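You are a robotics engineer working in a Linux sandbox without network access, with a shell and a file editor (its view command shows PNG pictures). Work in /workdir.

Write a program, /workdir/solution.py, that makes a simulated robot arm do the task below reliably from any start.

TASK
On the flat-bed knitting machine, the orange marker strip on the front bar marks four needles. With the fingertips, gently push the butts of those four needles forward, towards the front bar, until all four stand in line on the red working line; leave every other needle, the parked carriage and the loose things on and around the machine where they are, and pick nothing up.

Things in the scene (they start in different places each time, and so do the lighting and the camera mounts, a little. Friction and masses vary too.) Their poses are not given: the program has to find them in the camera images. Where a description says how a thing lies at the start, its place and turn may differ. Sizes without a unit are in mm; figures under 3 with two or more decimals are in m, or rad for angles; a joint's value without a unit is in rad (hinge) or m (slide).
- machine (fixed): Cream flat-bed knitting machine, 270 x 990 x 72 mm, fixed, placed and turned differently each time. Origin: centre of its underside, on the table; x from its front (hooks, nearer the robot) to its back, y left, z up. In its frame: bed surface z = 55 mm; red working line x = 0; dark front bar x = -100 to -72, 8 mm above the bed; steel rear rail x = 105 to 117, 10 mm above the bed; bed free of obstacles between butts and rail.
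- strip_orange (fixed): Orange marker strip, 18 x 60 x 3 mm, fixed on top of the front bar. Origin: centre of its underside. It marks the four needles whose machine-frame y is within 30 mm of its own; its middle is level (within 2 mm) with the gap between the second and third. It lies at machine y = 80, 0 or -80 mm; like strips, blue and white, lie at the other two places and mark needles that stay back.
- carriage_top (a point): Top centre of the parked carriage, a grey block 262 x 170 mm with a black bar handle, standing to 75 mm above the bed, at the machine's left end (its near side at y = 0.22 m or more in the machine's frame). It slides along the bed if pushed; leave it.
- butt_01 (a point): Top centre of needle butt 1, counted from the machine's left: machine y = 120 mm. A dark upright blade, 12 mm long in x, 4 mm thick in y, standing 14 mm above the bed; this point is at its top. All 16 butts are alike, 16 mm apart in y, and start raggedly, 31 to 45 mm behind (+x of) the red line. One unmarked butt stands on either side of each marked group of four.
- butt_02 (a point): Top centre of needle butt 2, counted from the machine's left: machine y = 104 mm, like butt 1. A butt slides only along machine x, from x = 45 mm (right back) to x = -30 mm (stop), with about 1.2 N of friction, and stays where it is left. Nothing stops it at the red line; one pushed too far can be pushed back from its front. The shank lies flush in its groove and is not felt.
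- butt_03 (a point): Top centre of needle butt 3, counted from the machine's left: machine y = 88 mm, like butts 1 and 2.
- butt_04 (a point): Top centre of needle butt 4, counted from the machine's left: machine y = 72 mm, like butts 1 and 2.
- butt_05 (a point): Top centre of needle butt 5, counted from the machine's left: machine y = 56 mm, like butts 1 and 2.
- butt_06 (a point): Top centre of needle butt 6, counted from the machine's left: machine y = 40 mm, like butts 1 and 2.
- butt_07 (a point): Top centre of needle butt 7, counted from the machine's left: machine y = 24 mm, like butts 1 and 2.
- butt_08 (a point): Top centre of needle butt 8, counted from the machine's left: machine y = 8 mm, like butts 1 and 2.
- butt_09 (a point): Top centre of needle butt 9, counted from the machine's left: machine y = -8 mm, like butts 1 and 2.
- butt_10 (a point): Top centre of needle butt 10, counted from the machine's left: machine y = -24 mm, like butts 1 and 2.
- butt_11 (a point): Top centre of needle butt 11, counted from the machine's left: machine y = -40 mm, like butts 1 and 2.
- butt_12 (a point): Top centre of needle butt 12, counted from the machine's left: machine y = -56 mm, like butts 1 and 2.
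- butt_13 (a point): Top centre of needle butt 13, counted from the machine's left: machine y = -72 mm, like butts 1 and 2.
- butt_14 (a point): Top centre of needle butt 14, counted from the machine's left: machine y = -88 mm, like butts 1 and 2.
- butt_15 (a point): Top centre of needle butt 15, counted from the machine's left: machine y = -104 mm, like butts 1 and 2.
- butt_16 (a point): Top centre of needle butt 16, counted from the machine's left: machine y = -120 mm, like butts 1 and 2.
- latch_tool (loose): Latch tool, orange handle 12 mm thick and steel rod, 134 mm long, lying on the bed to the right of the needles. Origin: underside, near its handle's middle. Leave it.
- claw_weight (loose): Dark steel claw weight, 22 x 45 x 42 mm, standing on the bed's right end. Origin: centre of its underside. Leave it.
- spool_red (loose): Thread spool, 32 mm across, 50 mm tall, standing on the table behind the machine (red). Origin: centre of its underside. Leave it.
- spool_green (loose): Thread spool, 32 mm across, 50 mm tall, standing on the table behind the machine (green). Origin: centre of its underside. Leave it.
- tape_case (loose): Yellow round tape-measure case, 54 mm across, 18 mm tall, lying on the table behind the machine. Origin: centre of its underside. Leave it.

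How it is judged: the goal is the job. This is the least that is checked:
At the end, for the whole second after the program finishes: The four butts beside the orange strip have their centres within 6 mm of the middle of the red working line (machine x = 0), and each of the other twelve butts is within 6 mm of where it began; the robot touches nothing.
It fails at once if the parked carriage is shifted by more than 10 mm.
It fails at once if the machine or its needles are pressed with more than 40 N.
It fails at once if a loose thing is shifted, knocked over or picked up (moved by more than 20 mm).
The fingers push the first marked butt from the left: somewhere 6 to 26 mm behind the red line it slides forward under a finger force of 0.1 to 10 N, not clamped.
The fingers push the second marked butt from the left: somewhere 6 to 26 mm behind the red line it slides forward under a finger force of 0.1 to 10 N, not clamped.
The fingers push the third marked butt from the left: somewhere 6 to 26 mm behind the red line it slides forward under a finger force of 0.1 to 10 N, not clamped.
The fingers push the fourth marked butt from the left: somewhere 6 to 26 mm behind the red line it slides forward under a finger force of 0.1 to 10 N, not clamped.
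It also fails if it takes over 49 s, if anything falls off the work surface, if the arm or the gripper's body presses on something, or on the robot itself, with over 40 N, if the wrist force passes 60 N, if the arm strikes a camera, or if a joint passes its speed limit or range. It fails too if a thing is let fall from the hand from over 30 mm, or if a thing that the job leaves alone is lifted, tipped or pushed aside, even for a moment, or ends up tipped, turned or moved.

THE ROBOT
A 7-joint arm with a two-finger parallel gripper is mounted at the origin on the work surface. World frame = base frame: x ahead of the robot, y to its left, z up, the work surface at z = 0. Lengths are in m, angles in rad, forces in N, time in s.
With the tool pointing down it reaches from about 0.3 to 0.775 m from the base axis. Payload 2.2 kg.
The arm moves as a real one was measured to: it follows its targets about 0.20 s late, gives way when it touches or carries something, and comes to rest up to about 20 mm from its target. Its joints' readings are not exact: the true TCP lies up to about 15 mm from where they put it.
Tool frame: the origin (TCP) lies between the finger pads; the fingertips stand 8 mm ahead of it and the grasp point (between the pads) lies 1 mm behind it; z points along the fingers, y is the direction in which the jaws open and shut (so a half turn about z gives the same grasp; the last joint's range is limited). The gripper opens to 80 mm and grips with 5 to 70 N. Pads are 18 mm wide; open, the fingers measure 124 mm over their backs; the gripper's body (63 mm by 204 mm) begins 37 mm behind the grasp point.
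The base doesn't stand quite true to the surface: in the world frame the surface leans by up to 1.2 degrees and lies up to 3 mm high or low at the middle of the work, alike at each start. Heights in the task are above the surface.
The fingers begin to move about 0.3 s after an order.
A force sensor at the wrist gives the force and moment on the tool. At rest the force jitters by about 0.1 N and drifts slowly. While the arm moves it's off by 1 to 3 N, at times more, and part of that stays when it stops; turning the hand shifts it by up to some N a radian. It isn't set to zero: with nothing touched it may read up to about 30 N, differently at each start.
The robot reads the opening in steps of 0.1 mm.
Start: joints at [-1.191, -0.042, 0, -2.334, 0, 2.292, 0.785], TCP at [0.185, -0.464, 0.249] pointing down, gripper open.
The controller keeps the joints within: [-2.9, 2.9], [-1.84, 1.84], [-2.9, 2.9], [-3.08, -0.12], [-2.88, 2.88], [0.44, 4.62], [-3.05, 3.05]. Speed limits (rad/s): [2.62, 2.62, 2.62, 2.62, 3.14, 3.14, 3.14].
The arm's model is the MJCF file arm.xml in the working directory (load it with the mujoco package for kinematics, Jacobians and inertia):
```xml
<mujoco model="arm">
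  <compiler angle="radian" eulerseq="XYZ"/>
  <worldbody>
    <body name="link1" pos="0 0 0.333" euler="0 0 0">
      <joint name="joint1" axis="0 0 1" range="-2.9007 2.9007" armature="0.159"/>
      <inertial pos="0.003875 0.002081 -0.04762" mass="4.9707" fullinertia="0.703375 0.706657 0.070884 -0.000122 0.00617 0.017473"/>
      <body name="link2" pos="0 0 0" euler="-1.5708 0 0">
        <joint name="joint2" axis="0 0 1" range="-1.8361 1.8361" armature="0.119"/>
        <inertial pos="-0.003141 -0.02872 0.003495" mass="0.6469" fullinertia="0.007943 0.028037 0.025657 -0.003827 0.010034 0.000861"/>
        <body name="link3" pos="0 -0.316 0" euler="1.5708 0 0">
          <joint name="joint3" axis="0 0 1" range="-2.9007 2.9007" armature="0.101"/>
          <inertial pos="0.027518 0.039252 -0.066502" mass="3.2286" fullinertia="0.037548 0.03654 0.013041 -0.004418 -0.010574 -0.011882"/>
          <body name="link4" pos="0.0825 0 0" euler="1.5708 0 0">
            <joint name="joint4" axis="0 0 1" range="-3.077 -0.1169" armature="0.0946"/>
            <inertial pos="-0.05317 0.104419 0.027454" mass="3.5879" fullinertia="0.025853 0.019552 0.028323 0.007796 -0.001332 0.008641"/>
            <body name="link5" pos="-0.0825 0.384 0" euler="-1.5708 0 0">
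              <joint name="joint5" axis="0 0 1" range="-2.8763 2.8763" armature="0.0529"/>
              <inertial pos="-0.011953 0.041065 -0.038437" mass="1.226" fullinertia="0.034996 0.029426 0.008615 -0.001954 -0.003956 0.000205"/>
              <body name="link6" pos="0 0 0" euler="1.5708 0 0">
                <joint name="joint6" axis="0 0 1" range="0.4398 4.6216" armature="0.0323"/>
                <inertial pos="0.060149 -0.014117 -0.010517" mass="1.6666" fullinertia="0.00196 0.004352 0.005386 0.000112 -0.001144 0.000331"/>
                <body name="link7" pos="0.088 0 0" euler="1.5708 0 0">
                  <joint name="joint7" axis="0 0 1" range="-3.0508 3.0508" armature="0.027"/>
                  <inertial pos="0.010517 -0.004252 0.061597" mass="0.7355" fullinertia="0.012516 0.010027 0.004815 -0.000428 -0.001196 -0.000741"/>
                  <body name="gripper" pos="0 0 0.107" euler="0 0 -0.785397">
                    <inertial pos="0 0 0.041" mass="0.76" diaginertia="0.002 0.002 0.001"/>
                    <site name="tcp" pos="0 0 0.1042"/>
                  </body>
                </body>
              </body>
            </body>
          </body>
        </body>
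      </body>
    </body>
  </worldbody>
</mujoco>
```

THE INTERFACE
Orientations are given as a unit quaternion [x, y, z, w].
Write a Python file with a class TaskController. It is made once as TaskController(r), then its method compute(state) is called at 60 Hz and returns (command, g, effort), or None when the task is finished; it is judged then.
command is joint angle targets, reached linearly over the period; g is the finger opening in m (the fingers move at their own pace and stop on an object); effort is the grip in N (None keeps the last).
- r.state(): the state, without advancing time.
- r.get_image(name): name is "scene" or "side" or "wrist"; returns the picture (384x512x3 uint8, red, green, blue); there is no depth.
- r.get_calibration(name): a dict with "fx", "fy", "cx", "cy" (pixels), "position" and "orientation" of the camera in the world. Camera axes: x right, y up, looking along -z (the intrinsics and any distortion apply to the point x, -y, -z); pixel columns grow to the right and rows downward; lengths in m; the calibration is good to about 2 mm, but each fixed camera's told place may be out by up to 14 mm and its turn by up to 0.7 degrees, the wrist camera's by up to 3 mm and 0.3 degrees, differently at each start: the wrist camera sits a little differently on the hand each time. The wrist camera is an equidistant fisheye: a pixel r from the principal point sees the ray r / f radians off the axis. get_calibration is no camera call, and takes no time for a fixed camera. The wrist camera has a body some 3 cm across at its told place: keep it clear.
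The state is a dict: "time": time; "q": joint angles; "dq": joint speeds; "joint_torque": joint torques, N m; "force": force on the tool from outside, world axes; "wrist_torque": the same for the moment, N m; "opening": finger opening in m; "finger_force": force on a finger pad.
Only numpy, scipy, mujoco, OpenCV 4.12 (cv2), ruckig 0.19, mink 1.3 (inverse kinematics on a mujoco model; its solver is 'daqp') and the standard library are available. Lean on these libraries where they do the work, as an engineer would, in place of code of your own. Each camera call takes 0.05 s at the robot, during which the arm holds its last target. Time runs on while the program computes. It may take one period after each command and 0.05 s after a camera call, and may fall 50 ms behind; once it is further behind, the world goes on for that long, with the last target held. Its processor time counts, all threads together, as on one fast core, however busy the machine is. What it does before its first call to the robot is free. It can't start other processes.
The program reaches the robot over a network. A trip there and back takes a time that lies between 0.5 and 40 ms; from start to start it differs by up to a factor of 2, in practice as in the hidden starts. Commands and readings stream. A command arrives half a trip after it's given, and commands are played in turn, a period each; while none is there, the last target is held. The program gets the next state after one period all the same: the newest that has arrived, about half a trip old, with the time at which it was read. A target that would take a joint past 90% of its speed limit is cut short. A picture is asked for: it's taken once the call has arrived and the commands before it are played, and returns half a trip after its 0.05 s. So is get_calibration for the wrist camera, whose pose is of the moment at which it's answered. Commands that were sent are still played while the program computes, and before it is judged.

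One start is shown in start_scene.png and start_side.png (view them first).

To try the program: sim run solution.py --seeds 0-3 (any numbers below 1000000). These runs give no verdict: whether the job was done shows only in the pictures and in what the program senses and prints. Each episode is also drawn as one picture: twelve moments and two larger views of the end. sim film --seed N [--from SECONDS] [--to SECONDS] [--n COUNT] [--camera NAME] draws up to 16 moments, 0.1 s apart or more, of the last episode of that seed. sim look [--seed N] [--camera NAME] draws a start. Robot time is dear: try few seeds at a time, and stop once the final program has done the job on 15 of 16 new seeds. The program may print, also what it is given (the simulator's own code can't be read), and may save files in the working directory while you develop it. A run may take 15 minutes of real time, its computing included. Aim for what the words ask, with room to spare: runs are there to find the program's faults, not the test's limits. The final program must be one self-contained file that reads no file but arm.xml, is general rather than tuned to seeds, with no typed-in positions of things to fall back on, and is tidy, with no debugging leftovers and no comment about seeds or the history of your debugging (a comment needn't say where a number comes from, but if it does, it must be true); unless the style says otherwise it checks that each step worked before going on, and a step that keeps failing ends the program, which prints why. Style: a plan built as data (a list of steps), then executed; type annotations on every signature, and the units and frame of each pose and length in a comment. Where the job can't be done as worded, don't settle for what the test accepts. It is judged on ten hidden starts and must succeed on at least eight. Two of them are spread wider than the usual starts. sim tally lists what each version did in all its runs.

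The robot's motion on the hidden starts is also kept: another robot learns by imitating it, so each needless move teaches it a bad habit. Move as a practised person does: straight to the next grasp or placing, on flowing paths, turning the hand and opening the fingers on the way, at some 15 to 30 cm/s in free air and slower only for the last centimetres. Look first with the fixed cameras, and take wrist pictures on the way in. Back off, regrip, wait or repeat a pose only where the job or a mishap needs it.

View /workdir/start_scene.png

View /workdir/start_side.png

```bash
cd /workdir; ls -la; sim --help; sim run --help; sim look --help; nproc; python -V
```

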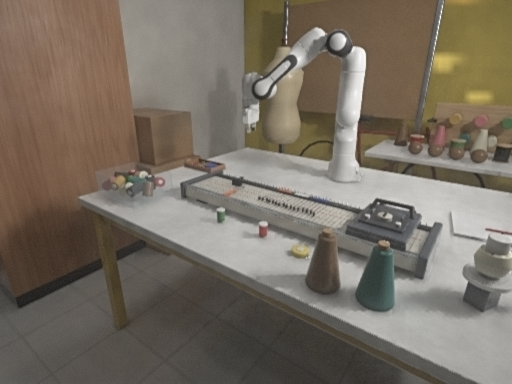

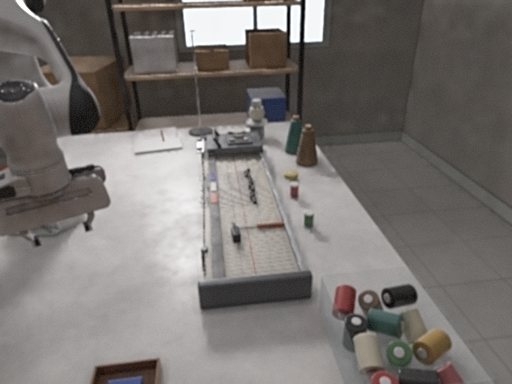

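```text
total 520
drwxr-xr-x  3 agent agent   4096 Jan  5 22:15 .
drwxr-xr-x 23 root  root    4096 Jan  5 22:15 ..
-rw-r--r--  1 agent agent   2539 Jan  1  1970 arm.xml
drwxr-xr-x  2 agent agent   4096 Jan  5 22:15 pics
-rw-r--r--  1 agent agent 256068 Jan  1  1970 start_scene.png
-rw-r--r--  1 agent agent 257735 Jan  1  1970 start_side.png
usage: sim [-h] {run,look,film,tally} ...

positional arguments:
  {run,look,film,tally}

options:
  -h, --help            show this help message and exit
usage: sim run [-h] [--seeds SEEDS] [--film] program

positional arguments:
  program

options:
  -h, --help     show this help message and exit
  --seeds SEEDS
  --film
usage: sim look [-h] [--seed SEED] [--camera CAMERA]

options:
  -h, --help       show this help message and exit
  --seed SEED
  --camera CAMERA
4
Python 3.13.15
```

```bash
cd /workdir; for s in 0 1 2; do for c in scene side wrist; do sim look --seed $s --camera $c; done; done; ls pics; sim tally
```

```text
picture: /workdir/pics/look_1.png
picture: /workdir/pics/look_2.png
picture: /workdir/pics/look_3.png
picture: /workdir/pics/look_4.png
picture: /workdir/pics/look_5.png
picture: /workdir/pics/look_6.png
picture: /workdir/pics/look_7.png
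picture: /workdir/pics/look_8.png
picture: /workdir/pics/look_9.png
look_1.png
look_2.png
look_3.png
look_4.png
look_5.png
look_6.png
look_7.png
look_8.png
look_9.png
no runs yet
```

```bash
cd /workdir; python -c "
import cv2,numpy as np
im=[cv2.imread(f'pics/look_{i}.png') for i in range(1,10)]
print(im[0].shape)
cv2.imwrite('m.png',np.vstack([np.hstack(im[i*3:i*3+3]) for i in range(3)]))"
```

View /workdir/m.png

```text
(384, 512, 3)
```

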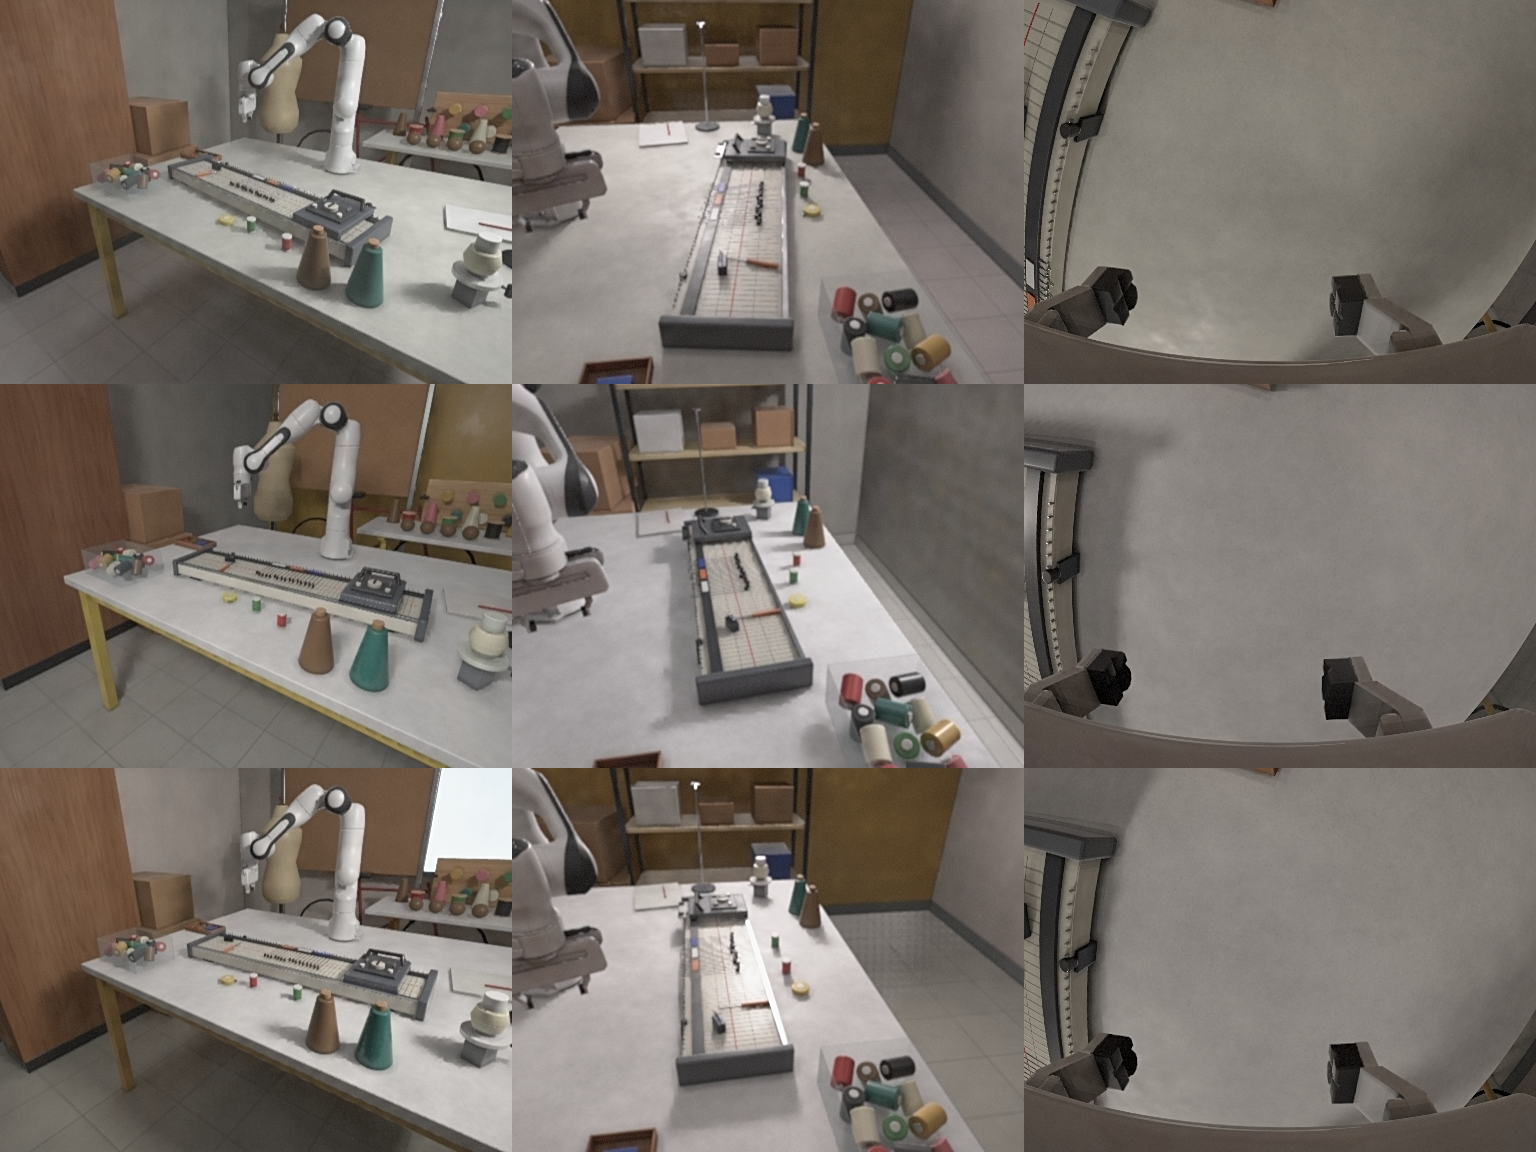

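```bash
cd /workdir; mkdir -p data; cat > grab.py <<'E'
import numpy as np, pickle, time
class TaskController:
    def __init__(s,r): s.r=r
    def compute(s,st):
        d={'st':st}
        for c in ('scene','side','wrist'):
            d[c]=(s.r.get_image(c),s.r.get_calibration(c)); print(c,d[c][1])
        print(st)
        n=int(abs(d['scene'][1]['position'][0])*1e6)
        print('id',n)
        pickle.dump(d,open(f'data/g{n}.pkl','wb'))
        return None
E
sim run grab.py --seeds 0-3; ls data
```

```text
seed 0: ran (1.48 s)
  peaks (forces smoothed over 0.04 s; joint_speed as a share of its limit): {'wrist_N': 0.08, 'joint_speed': 0.0}
  printed:
    scene {'fx': 311.3572878226772, 'fy': 311.3572878226772, 'cx': 252.40701451916337, 'cy': 190.9823941074573, 'position': array([1.5163805 , 0.56855592, 0.55557996]), 'orientation': array([0.24992869, 0.48945216, 0.74718337, 0.37375024])}
    side {'fx': 392.30719721706856, 'fy': 392.30719721706856, 'cx': 256.5770144258552, 'cy': 193.1220127815211, 'position': array([ 0.50483244, -1.13097321,  0.64355983]), 'orientation': array([ 0.50961738, -0.0359223 , -0.0528958 ,  0.858022  ])}
    wrist {'fx': 297.3186396354542, 'fy': 297.3186396354542, 'cx': 258.42922584305865, 'cy': 190.4066564422801, 'position': array([ 0.18887077, -0.53730567,  0.32867224]), 'orientation': array([ 0.03244715, -0.16680693,  0.96765759, -0.18644413])}
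    {'time': 0.0, 'q': array([-1.19110176e+00, -3.63361317e-02,  1.03420556e-04, -2.33746730e+00,
           -1.48696569e-07,  2.29199164e+00,  7.85403375e-01]), 'dq': array([-0.00158803, -0.00045887, -0.00133925,  0.00025701,  0.00079248,
            0.00228017,  0.00024684]), 'joint_torque': array([ -0.11933499, -28.06124185,  -0.07149697,  21.56019269,
             0.45182309,   2.58020372,   0.05206212]), 'force': array([  7.22525702,  14.17371127, -23.75925869]), 'wrist_torque': array([ 0.43672079, -0.00772233,  0.12593651]), 'finger_force': 0.0, 'opening': 0.08051799999999999}
    id 1516380
seed 1: ran (1.49 s)
  peaks (forces smoothed over 0.04 s; joint_speed as a share of its limit): {'wrist_N': 0.08, 'joint_speed': 0.0}
  printed:
    scene {'fx': 311.3572878226772, 'fy': 311.3572878226772, 'cx': 252.40701451916337, 'cy': 190.9823941074573, 'position': array([1.52284961, 0.54923702, 0.50967445]), 'orientation': array([0.25565004, 0.49379958, 0.73923604, 0.3799146 ])}
    side {'fx': 392.30719721706856, 'fy': 392.30719721706856, 'cx': 256.5770144258552, 'cy': 193.1220127815211, 'position': array([ 0.50455063, -1.11739516,  0.65886719]), 'orientation': array([ 0.50255641, -0.02785619, -0.06925628,  0.86131566])}
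    wrist {'fx': 297.3186396354542, 'fy': 297.3186396354542, 'cx': 258.42922584305865, 'cy': 190.4066564422801, 'position': array([ 0.18887053, -0.53730548,  0.32866977]), 'orientation': array([ 0.03244712, -0.16680696,  0.9676576 , -0.18644408])}
    {'time': 0.0, 'q': array([-1.19109963e+00, -3.63341783e-02,  1.00447883e-04, -2.33746942e+00,
            4.53447713e-07,  2.29199727e+00,  7.85399162e-01]), 'dq': array([-0.00136302,  0.00011257,  0.00159641,  0.00158814,  0.00098563,
            0.0011122 ,  0.00068767]), 'joint_torque': array([ -0.11057886, -27.99608798,  -0.04017512,  21.63775111,
             0.50986134,   2.60522737,   0.05104198]), 'force': array([  2.18992692, -13.30775142,  -6.1211296 ]), 'wrist_torque': array([ 0.03127181, -0.0132777 ,  0.02083526]), 'finger_force': 0.0, 'opening': 0.08051799999999999}
    id 1522849
seed 2: ran (1.48 s)
  peaks (forces smoothed over 0.04 s; joint_speed as a share of its limit): {'wrist_N': 0.08, 'joint_speed': 0.0}
  printed:
    scene {'fx': 311.3572878226772, 'fy': 311.3572878226772, 'cx': 252.40701451916337, 'cy': 190.9823941074573, 'position': array([1.53322876, 0.58104208, 0.53342994]), 'orientation': array([0.23815685, 0.49816851, 0.74199667, 0.38019784])}
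    side {'fx': 392.30719721706856, 'fy': 392.30719721706856, 'cx': 256.5770144258552, 'cy': 193.1220127815211, 'position': array([ 0.50292916, -1.10841374,  0.68198452]), 'orientation': array([ 0.49411775, -0.04426769, -0.05584284,  0.86646962])}
    wrist {'fx': 297.3186396354542, 'fy': 297.3186396354542, 'cx': 258.42922584305865, 'cy': 190.4066564422801, 'position': array([ 0.18887174, -0.53730804,  0.3286665 ]), 'orientation': array([ 0.03244712, -0.16680696,  0.9676576 , -0.18644408])}
    {'time': 0.0, 'q': array([-1.19109676e+00, -3.63341053e-02,  1.01818827e-04, -2.33746750e+00,
           -1.86565682e-06,  2.29199898e+00,  7.85400582e-01]), 'dq': array([ 0.00090987,  0.00072649,  0.0008572 , -0.00086476,  0.00079568,
            0.00032708,  0.00021203]), 'joint_torque': array([-1.20510391e-01, -2.80558918e+01, -1.37552758e-01,  2.15594820e+01,
            4.69672688e-01,  2.58462562e+00, -1.84121138e-02]), 'force': array([ -0.53764999,  -5.23918497, -20.33514105]), 'wrist_torque': array([ 0.12868852, -0.30133306,  0.07270419]), 'finger_force': 0.0, 'opening': 0.08051799999999999}
    id 1533228
seed 3: ran (1.48 s)
  peaks (forces smoothed over 0.04 s; joint_speed as a share of its limit): {'wrist_N': 0.08, 'joint_speed': 0.0}
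  printed:
    scene {'fx': 311.3572878226772, 'fy': 311.3572878226772, 'cx': 252.40701451916337, 'cy': 190.9823941074573, 'position': array([1.53504681, 0.56741806, 0.53536418]), 'orientation': array([0.24201452, 0.49659288, 0.74233098, 0.37916909])}
    side {'fx': 392.30719721706856, 'fy': 392.30719721706856, 'cx': 256.5770144258552, 'cy': 193.1220127815211, 'position': array([ 0.48417998, -1.09942708,  0.64776649]), 'orientation': array([ 0.5035081 , -0.04324136, -0.05607262,  0.86108399])}
    wrist {'fx': 297.3186396354542, 'fy': 297.3186396354542, 'cx': 258.42922584305865, 'cy': 190.4066564422801, 'position': array([ 0.18887111, -0.53730649,  0.32867065]), 'orientation': array([ 0.03244712, -0.16680696,  0.9676576 , -0.18644408])}
    {'time': 0.0, 'q': array([-1.19109883e+00, -3.63344888e-02,  9.96898203e-05, -2.33746774e+00,
            3.32232407e-06,  2.29199615e+00,  7.85401254e-01]), 'dq': array([ 1.06682473e-04,  1.03017688e-03, -3.68574219e-04, -5.06499638e-04,
            5.02073096e-05, -9.91994094e-04,  1.13738024e-05]), 'joint_torque': array([ -0.05436221, -28.02806889,  -0.10353663,  21.49998005,
             0.46797881,   2.62244257,   0.06463988]), 'force': array([ 6.62790827, -0.14865385,  0.38066265]), 'wrist_torque': array([-0.00765218, -0.09037847,  0.04574806]), 'finger_force': 0.0, 'opening': 0.08051799999999999}
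    id 1535046
4 run
g1516380.pkl
g1522849.pkl
g1533228.pkl
g1535046.pkl
```

```bash
cd /workdir; cat > a1.py <<'E'
import pickle,glob,numpy as np,cv2,mujoco
from scipy.spatial.transform import Rotation as R
np.set_printoptions(precision=4,suppress=True)
m=mujoco.MjModel.from_xml_path('arm.xml');d=mujoco.MjData(m)
rows=[]
for f in sorted(glob.glob('data/g*.pkl')):
    D=pickle.load(open(f,'rb'))
    d.qpos[:]=D['st']['q'];mujoco.mj_kinematics(m,d)
    p=d.site_xpos[0];Rt=d.site_xmat[0].reshape(3,3);c=D['wrist'][1]
    print(p,Rt.T@(c['position']-p));print(Rt.T@R.from_quat(c['orientation']).as_matrix()@np.diag([1,-1,-1]))
    ims=[]
    for n in('scene','side'):
        im,c=D[n]
        X,Y=np.meshgrid(np.arange(.25,.85,.002),np.arange(.6,-.6,-.002))
        P=np.stack([X,Y,X*0+.064],-1)
        pc=(P-c['position'])@R.from_quat(c['orientation']).as_matrix()*[1,-1,-1]
        u=c['fx']*pc[...,0]/pc[...,2]+c['cx'];v=c['fy']*pc[...,1]/pc[...,2]+c['cy']
        ims.append(cv2.remap(im,u.astype('f4'),v.astype('f4'),cv2.INTER_CUBIC))
    rows.append(np.vstack(ims))
print(Rt)
cv2.imwrite('m.png',np.hstack(rows)[...,::-1])
w=D['wrist'][0]
cv2.imwrite('w.png',cv2.resize(np.clip((w[230:384,0:450]/255.)**.55*255,0,255).astype('u1'),None,fx=3.5,fy=3.5,interpolation=cv2.INTER_CUBIC)[...,::-1])
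E
python a1.py
```

View /workdir/m.png

View /workdir/w.png

```text
[ 0.1847 -0.4626  0.2451] [ 0.0701  0.0238 -0.0842]
[[ 0.001  -0.9453 -0.3263]
 [ 1.      0.0007  0.0009]
 [-0.0006 -0.3263  0.9453]]
[ 0.1847 -0.4626  0.2451] [ 0.0701  0.0238 -0.0842]
[[ 0.001  -0.9453 -0.3263]
 [ 1.      0.0007  0.0009]
 [-0.0006 -0.3263  0.9453]]
[ 0.1847 -0.4626  0.2451] [ 0.0701  0.0238 -0.0842]
[[ 0.001  -0.9453 -0.3263]
 [ 1.      0.0007  0.0009]
 [-0.0006 -0.3263  0.9453]]
[ 0.1847 -0.4626  0.2451] [ 0.0701  0.0238 -0.0842]
[[ 0.001  -0.9453 -0.3263]
 [ 1.      0.0007  0.0009]
 [-0.0006 -0.3263  0.9453]]
[[ 0.3707 -0.9287 -0.0034]
 [-0.9287 -0.3707  0.0085]
 [-0.0091 -0.     -1.    ]]
```

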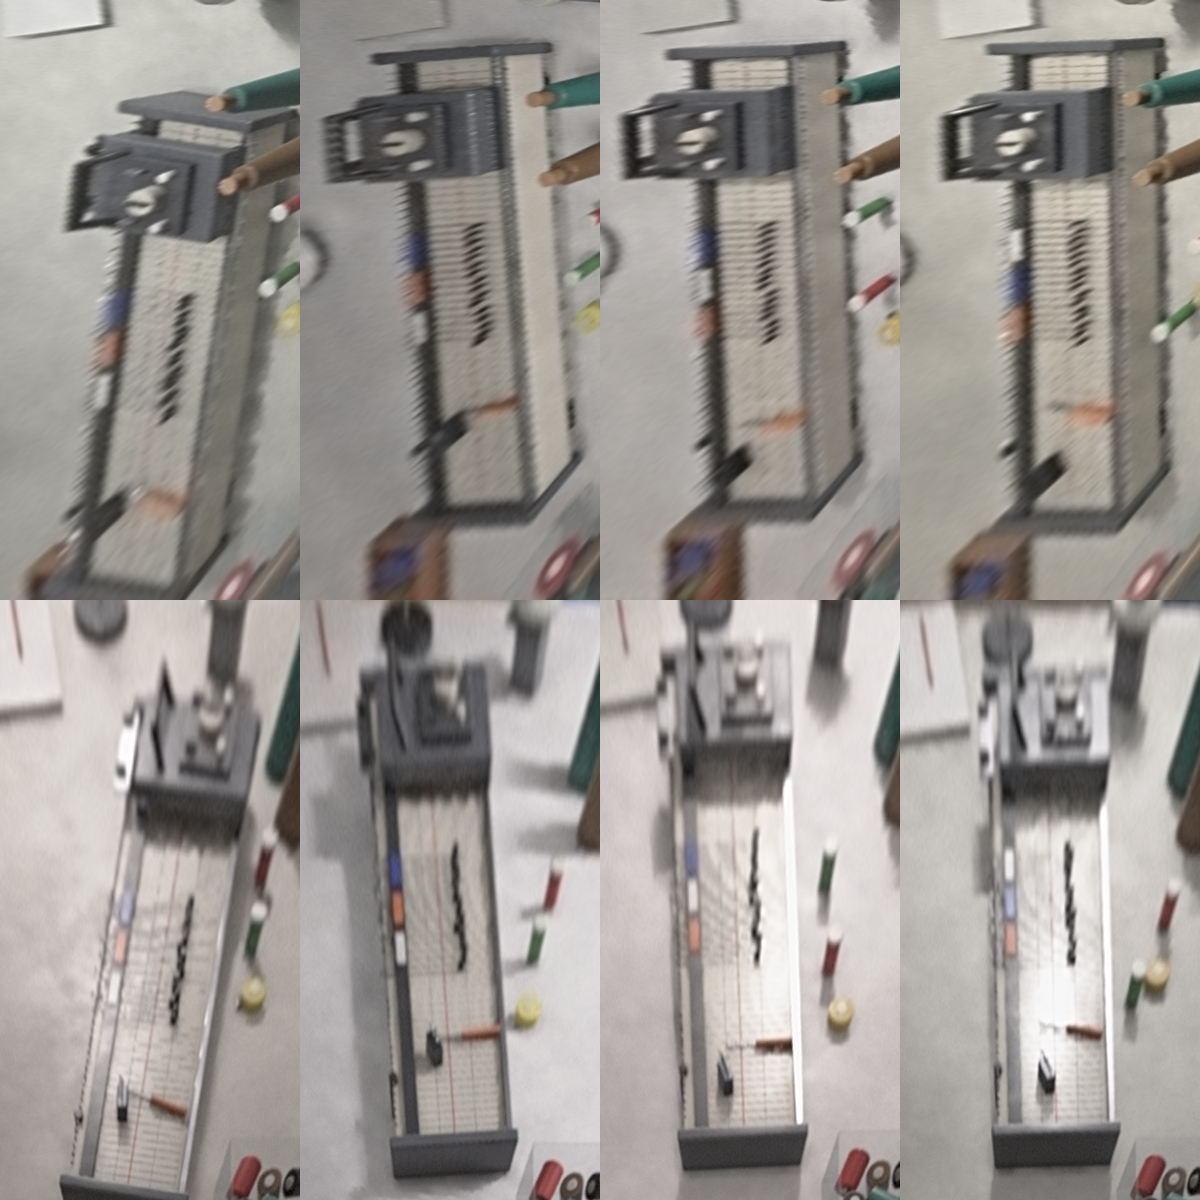

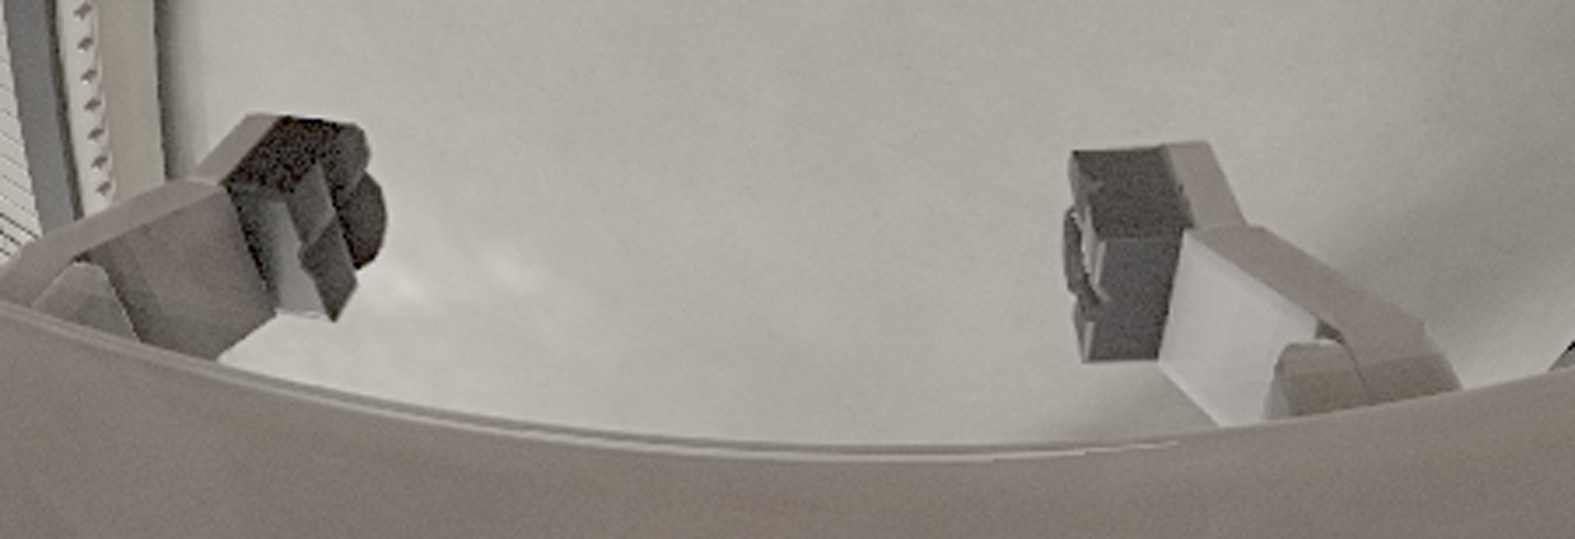

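```bash
cd /workdir; cat > coarse.py <<'E'
import numpy as np, cv2, itertools
from scipy.spatial.transform import Rotation
cv2.setNumThreads(1)
def proj(c,P):
    pc=(P-c['position'])@Rotation.from_quat(c['orientation']).as_matrix()*[1,-1,-1]
    return (c['fx']*pc[...,0]/pc[...,2]+c['cx']).astype('f4'),(c['fy']*pc[...,1]/pc[...,2]+c['cy']).astype('f4')
def find(im,c):
    cell=.004;n=200;mid=np.array([.52,0.])
    ax=(np.arange(n)-n/2)*cell
    X,Y=np.meshgrid(ax+mid[0],ax+mid[1])
    top=np.log(cv2.remap(im,*proj(c,np.stack([X,Y,X*0+.065],-1)),cv2.INTER_LINEAR,borderMode=cv2.BORDER_REPLICATE).astype('f4')+20)
    r,g,b=cv2.split(top)
    F=cv2.merge([r-(g+b)/2,b-(r+g)/2,(r+g+b)/3])
    best=[]
    sh=lambda a,x,y:np.roll(a,(-round(y/cell),-round(x/cell)),(0,1))
    for yaw in np.radians(np.arange(-36,37,2)):
        W=cv2.warpAffine(F,cv2.getRotationMatrix2D((n/2,n/2),np.degrees(yaw),1),(n,n),borderMode=cv2.BORDER_REPLICATE)
        o,bl,l=cv2.split(cv2.blur(W,(3,13)))
        ridge=lambda a:np.maximum(a-np.maximum(sh(a,.024,0),sh(a,-.024,0)),0)
        o,bl=ridge(o),ridge(bl)
        row=sh(cv2.blur(np.sqrt(ridge(-l)),(1,51)),.038,0)**2
        for yo,yb in itertools.permutations((.08,0,-.08),2):
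            S=row*sh(o,-.086,yo)*sh(bl,-.086,yb)*row
            _,v,_,loc=cv2.minMaxLoc(S)
            p=(np.array(loc)-n/2)*cell;cs,sn=np.cos(yaw),np.sin(yaw)
            best.append((v**.25,mid+[cs*p[0]-sn*p[1],sn*p[0]+cs*p[1]],yaw,yo,yb))
    best.sort(key=lambda t:-t[0])
    return best
if __name__=='__main__':
    import pickle,glob,time
    for f in sorted(glob.glob('data/g*.pkl')):
        D=pickle.load(open(f,'rb'))
        for n in('scene','side'):
            t=time.time();b=find(*D[n]);print(n,b[0],[x[0] for x in b if x[3]!=b[0][3]][0],time.time()-t)
E
python coarse.py
```

```text
scene (0.23810794113990977, array([ 0.56450202, -0.09314274]), np.float64(-0.17453292519943295), 0, 0.08) 0.18056212761563273 0.08559632301330566
side (0.27638649939806487, array([ 0.57342092, -0.10849058]), np.float64(-0.13962634015954636), 0, 0.08) 0.20674206488388863 0.10961151123046875
scene (0.13540868857944863, array([0.57360266, 0.02574403]), np.float64(0.10471975511965978), 0, 0.08) 0.10218871743076735 0.11138224601745605
side (0.496381736685334, array([ 0.52510636, -0.015682  ]), np.float64(0.06981317007977318), 0, 0.08) 0.4046022486102692 0.11465883255004883
scene (0.18594896796004026, array([0.54996887, 0.030164  ]), np.float64(0.06981317007977318), -0.08, 0.08) 0.09511216079486186 0.10911059379577637
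side (0.36755594372291966, array([0.5198604 , 0.00399756]), np.float64(0.03490658503988659), -0.08, 0.08) 0.23814821605837544 0.09340476989746094
scene (0.2082848261486077, array([0.5727943 , 0.04779918]), np.float64(0.06981317007977318), -0.08, 0) 0.15815958867076127 0.11040759086608887
side (0.31879222674370833, array([ 0.54821082, -0.00203707]), np.float64(0.06981317007977318), -0.08, 0) 0.26612549934262947 0.1026923656463623
```

```bash
cd /workdir; (sed '/^if __name__/,$d' coarse.py; cat <<'E'
import mujoco, mink, ruckig, pickle
class TaskController:
    def __init__(s,r):
        s.r=r; s.m=mujoco.MjModel.from_xml_path('arm.xml'); s.cfg=mink.Configuration(s.m)
        s.task=mink.FrameTask('tcp','site',1.,1.); s.post=mink.PostureTask(s.m,cost=np.array([0,0,.02,0,0,0,0]))
        s.gen=s.run(); s.log=[]; s.pics=[]; s.g=.08
    def compute(s,st):
        s.st=st
        c=next(s.gen,None)
        if c is None:
            pickle.dump((s.log,s.pics,s.fixed,s.P,s.yaw),open(f'data/e{int(s.fixed[0][1]["position"][0]*1e6)}.pkl','wb')); return None
        s.log.append((st,c.copy())); return c,s.g,20.
    def pic(s):
        s.pics.append((s.st,s.r.get_image('wrist'),s.r.state(),s.r.get_calibration('wrist')))
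    def go(s,p,v,wait):
        c,n=np.cos(s.yaw),np.sin(s.yaw)
        s.inp.target_position=[s.P[0]+c*p[0]-n*p[1],s.P[1]+n*p[0]+c*p[1],p[2],s.yaw]; s.inp.max_velocity=[v,v,v,1.]
        while True:
            res=s.otg.update(s.inp,s.out); s.out.pass_to_input(s.inp); x=s.out.new_position
            s.task.set_target(mink.SE3.from_rotation_and_translation(mink.SO3.from_rpy_radians(np.pi,0,x[3]),np.array(x[:3])))
            for _ in range(2): s.cfg.integrate_inplace(mink.solve_ik(s.cfg,[s.task,s.post],1/60,'daqp',1e-6),1/60)
            yield s.cfg.q
            if res==ruckig.Result.Finished:break
        for _ in range(wait): yield s.cfg.q
    def run(s):
        s.fixed=[(s.r.get_image(n),s.r.get_calibration(n)) for n in('scene','side')]
        A=np.zeros((3,3));b=np.zeros(3)
        for im,c in s.fixed:
            f=find(im,c)[0];d=np.r_[f[1],.065]-c['position'];d/=np.linalg.norm(d);M=np.eye(3)-np.outer(d,d);A+=M;b+=M@c['position']
        s.P=np.linalg.solve(A,b);s.yaw=f[2];yo=f[3];print(s.P,s.yaw,yo)
        s.cfg.update(s.st['q']);s.post.set_target(s.st['q'])
        T=s.cfg.get_transform_frame_to_world('tcp','site').as_matrix()
        s.otg=ruckig.Ruckig(4,1/60);s.inp=ruckig.InputParameter(4);s.out=ruckig.OutputParameter(4)
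        s.inp.current_position=[*T[:3,3],np.arctan2(T[1,0],T[0,0])];s.inp.max_acceleration=[.5,.5,.5,2];s.inp.max_jerk=[3,3,3,10];s.inp.synchronization=ruckig.Synchronization.Phase
        s.pic();s.g=0.
        for p,v in (((.0,yo,.20),.25),((.03,yo,.15),.15),((.068,yo+.016,.12),.1),((.015,yo+.016,.12),.04),((.068,yo-.016,.12),.1),((.015,yo-.016,.12),.04)):
            yield from s.go(p,v,45); s.pic()
E
) > explore.py; sim run explore.py --seeds 0-1
```

```text
seed 0: ran (14.25 s, 0.08 s of it while the program computed)
  peaks (forces smoothed over 0.04 s; joint_speed as a share of its limit): {'wrist_N': 1.19, 'joint_speed': 0.29}
  printed:
    [ 0.57046443 -0.09409058  0.06219665] -0.13962634015954636 0
seed 1: ran (14.72 s, 0.08 s of it while the program computed)
  peaks (forces smoothed over 0.04 s; joint_speed as a share of its limit): {'wrist_N': 1.08, 'joint_speed': 0.27}
  printed:
    [0.52848803 0.00461826 0.04908444] 0.06981317007977318 0
seed 0 drawn, picture: /workdir/pics/film_6_0.png
seed 1 drawn, picture: /workdir/pics/film_6_1.png
2 run
```

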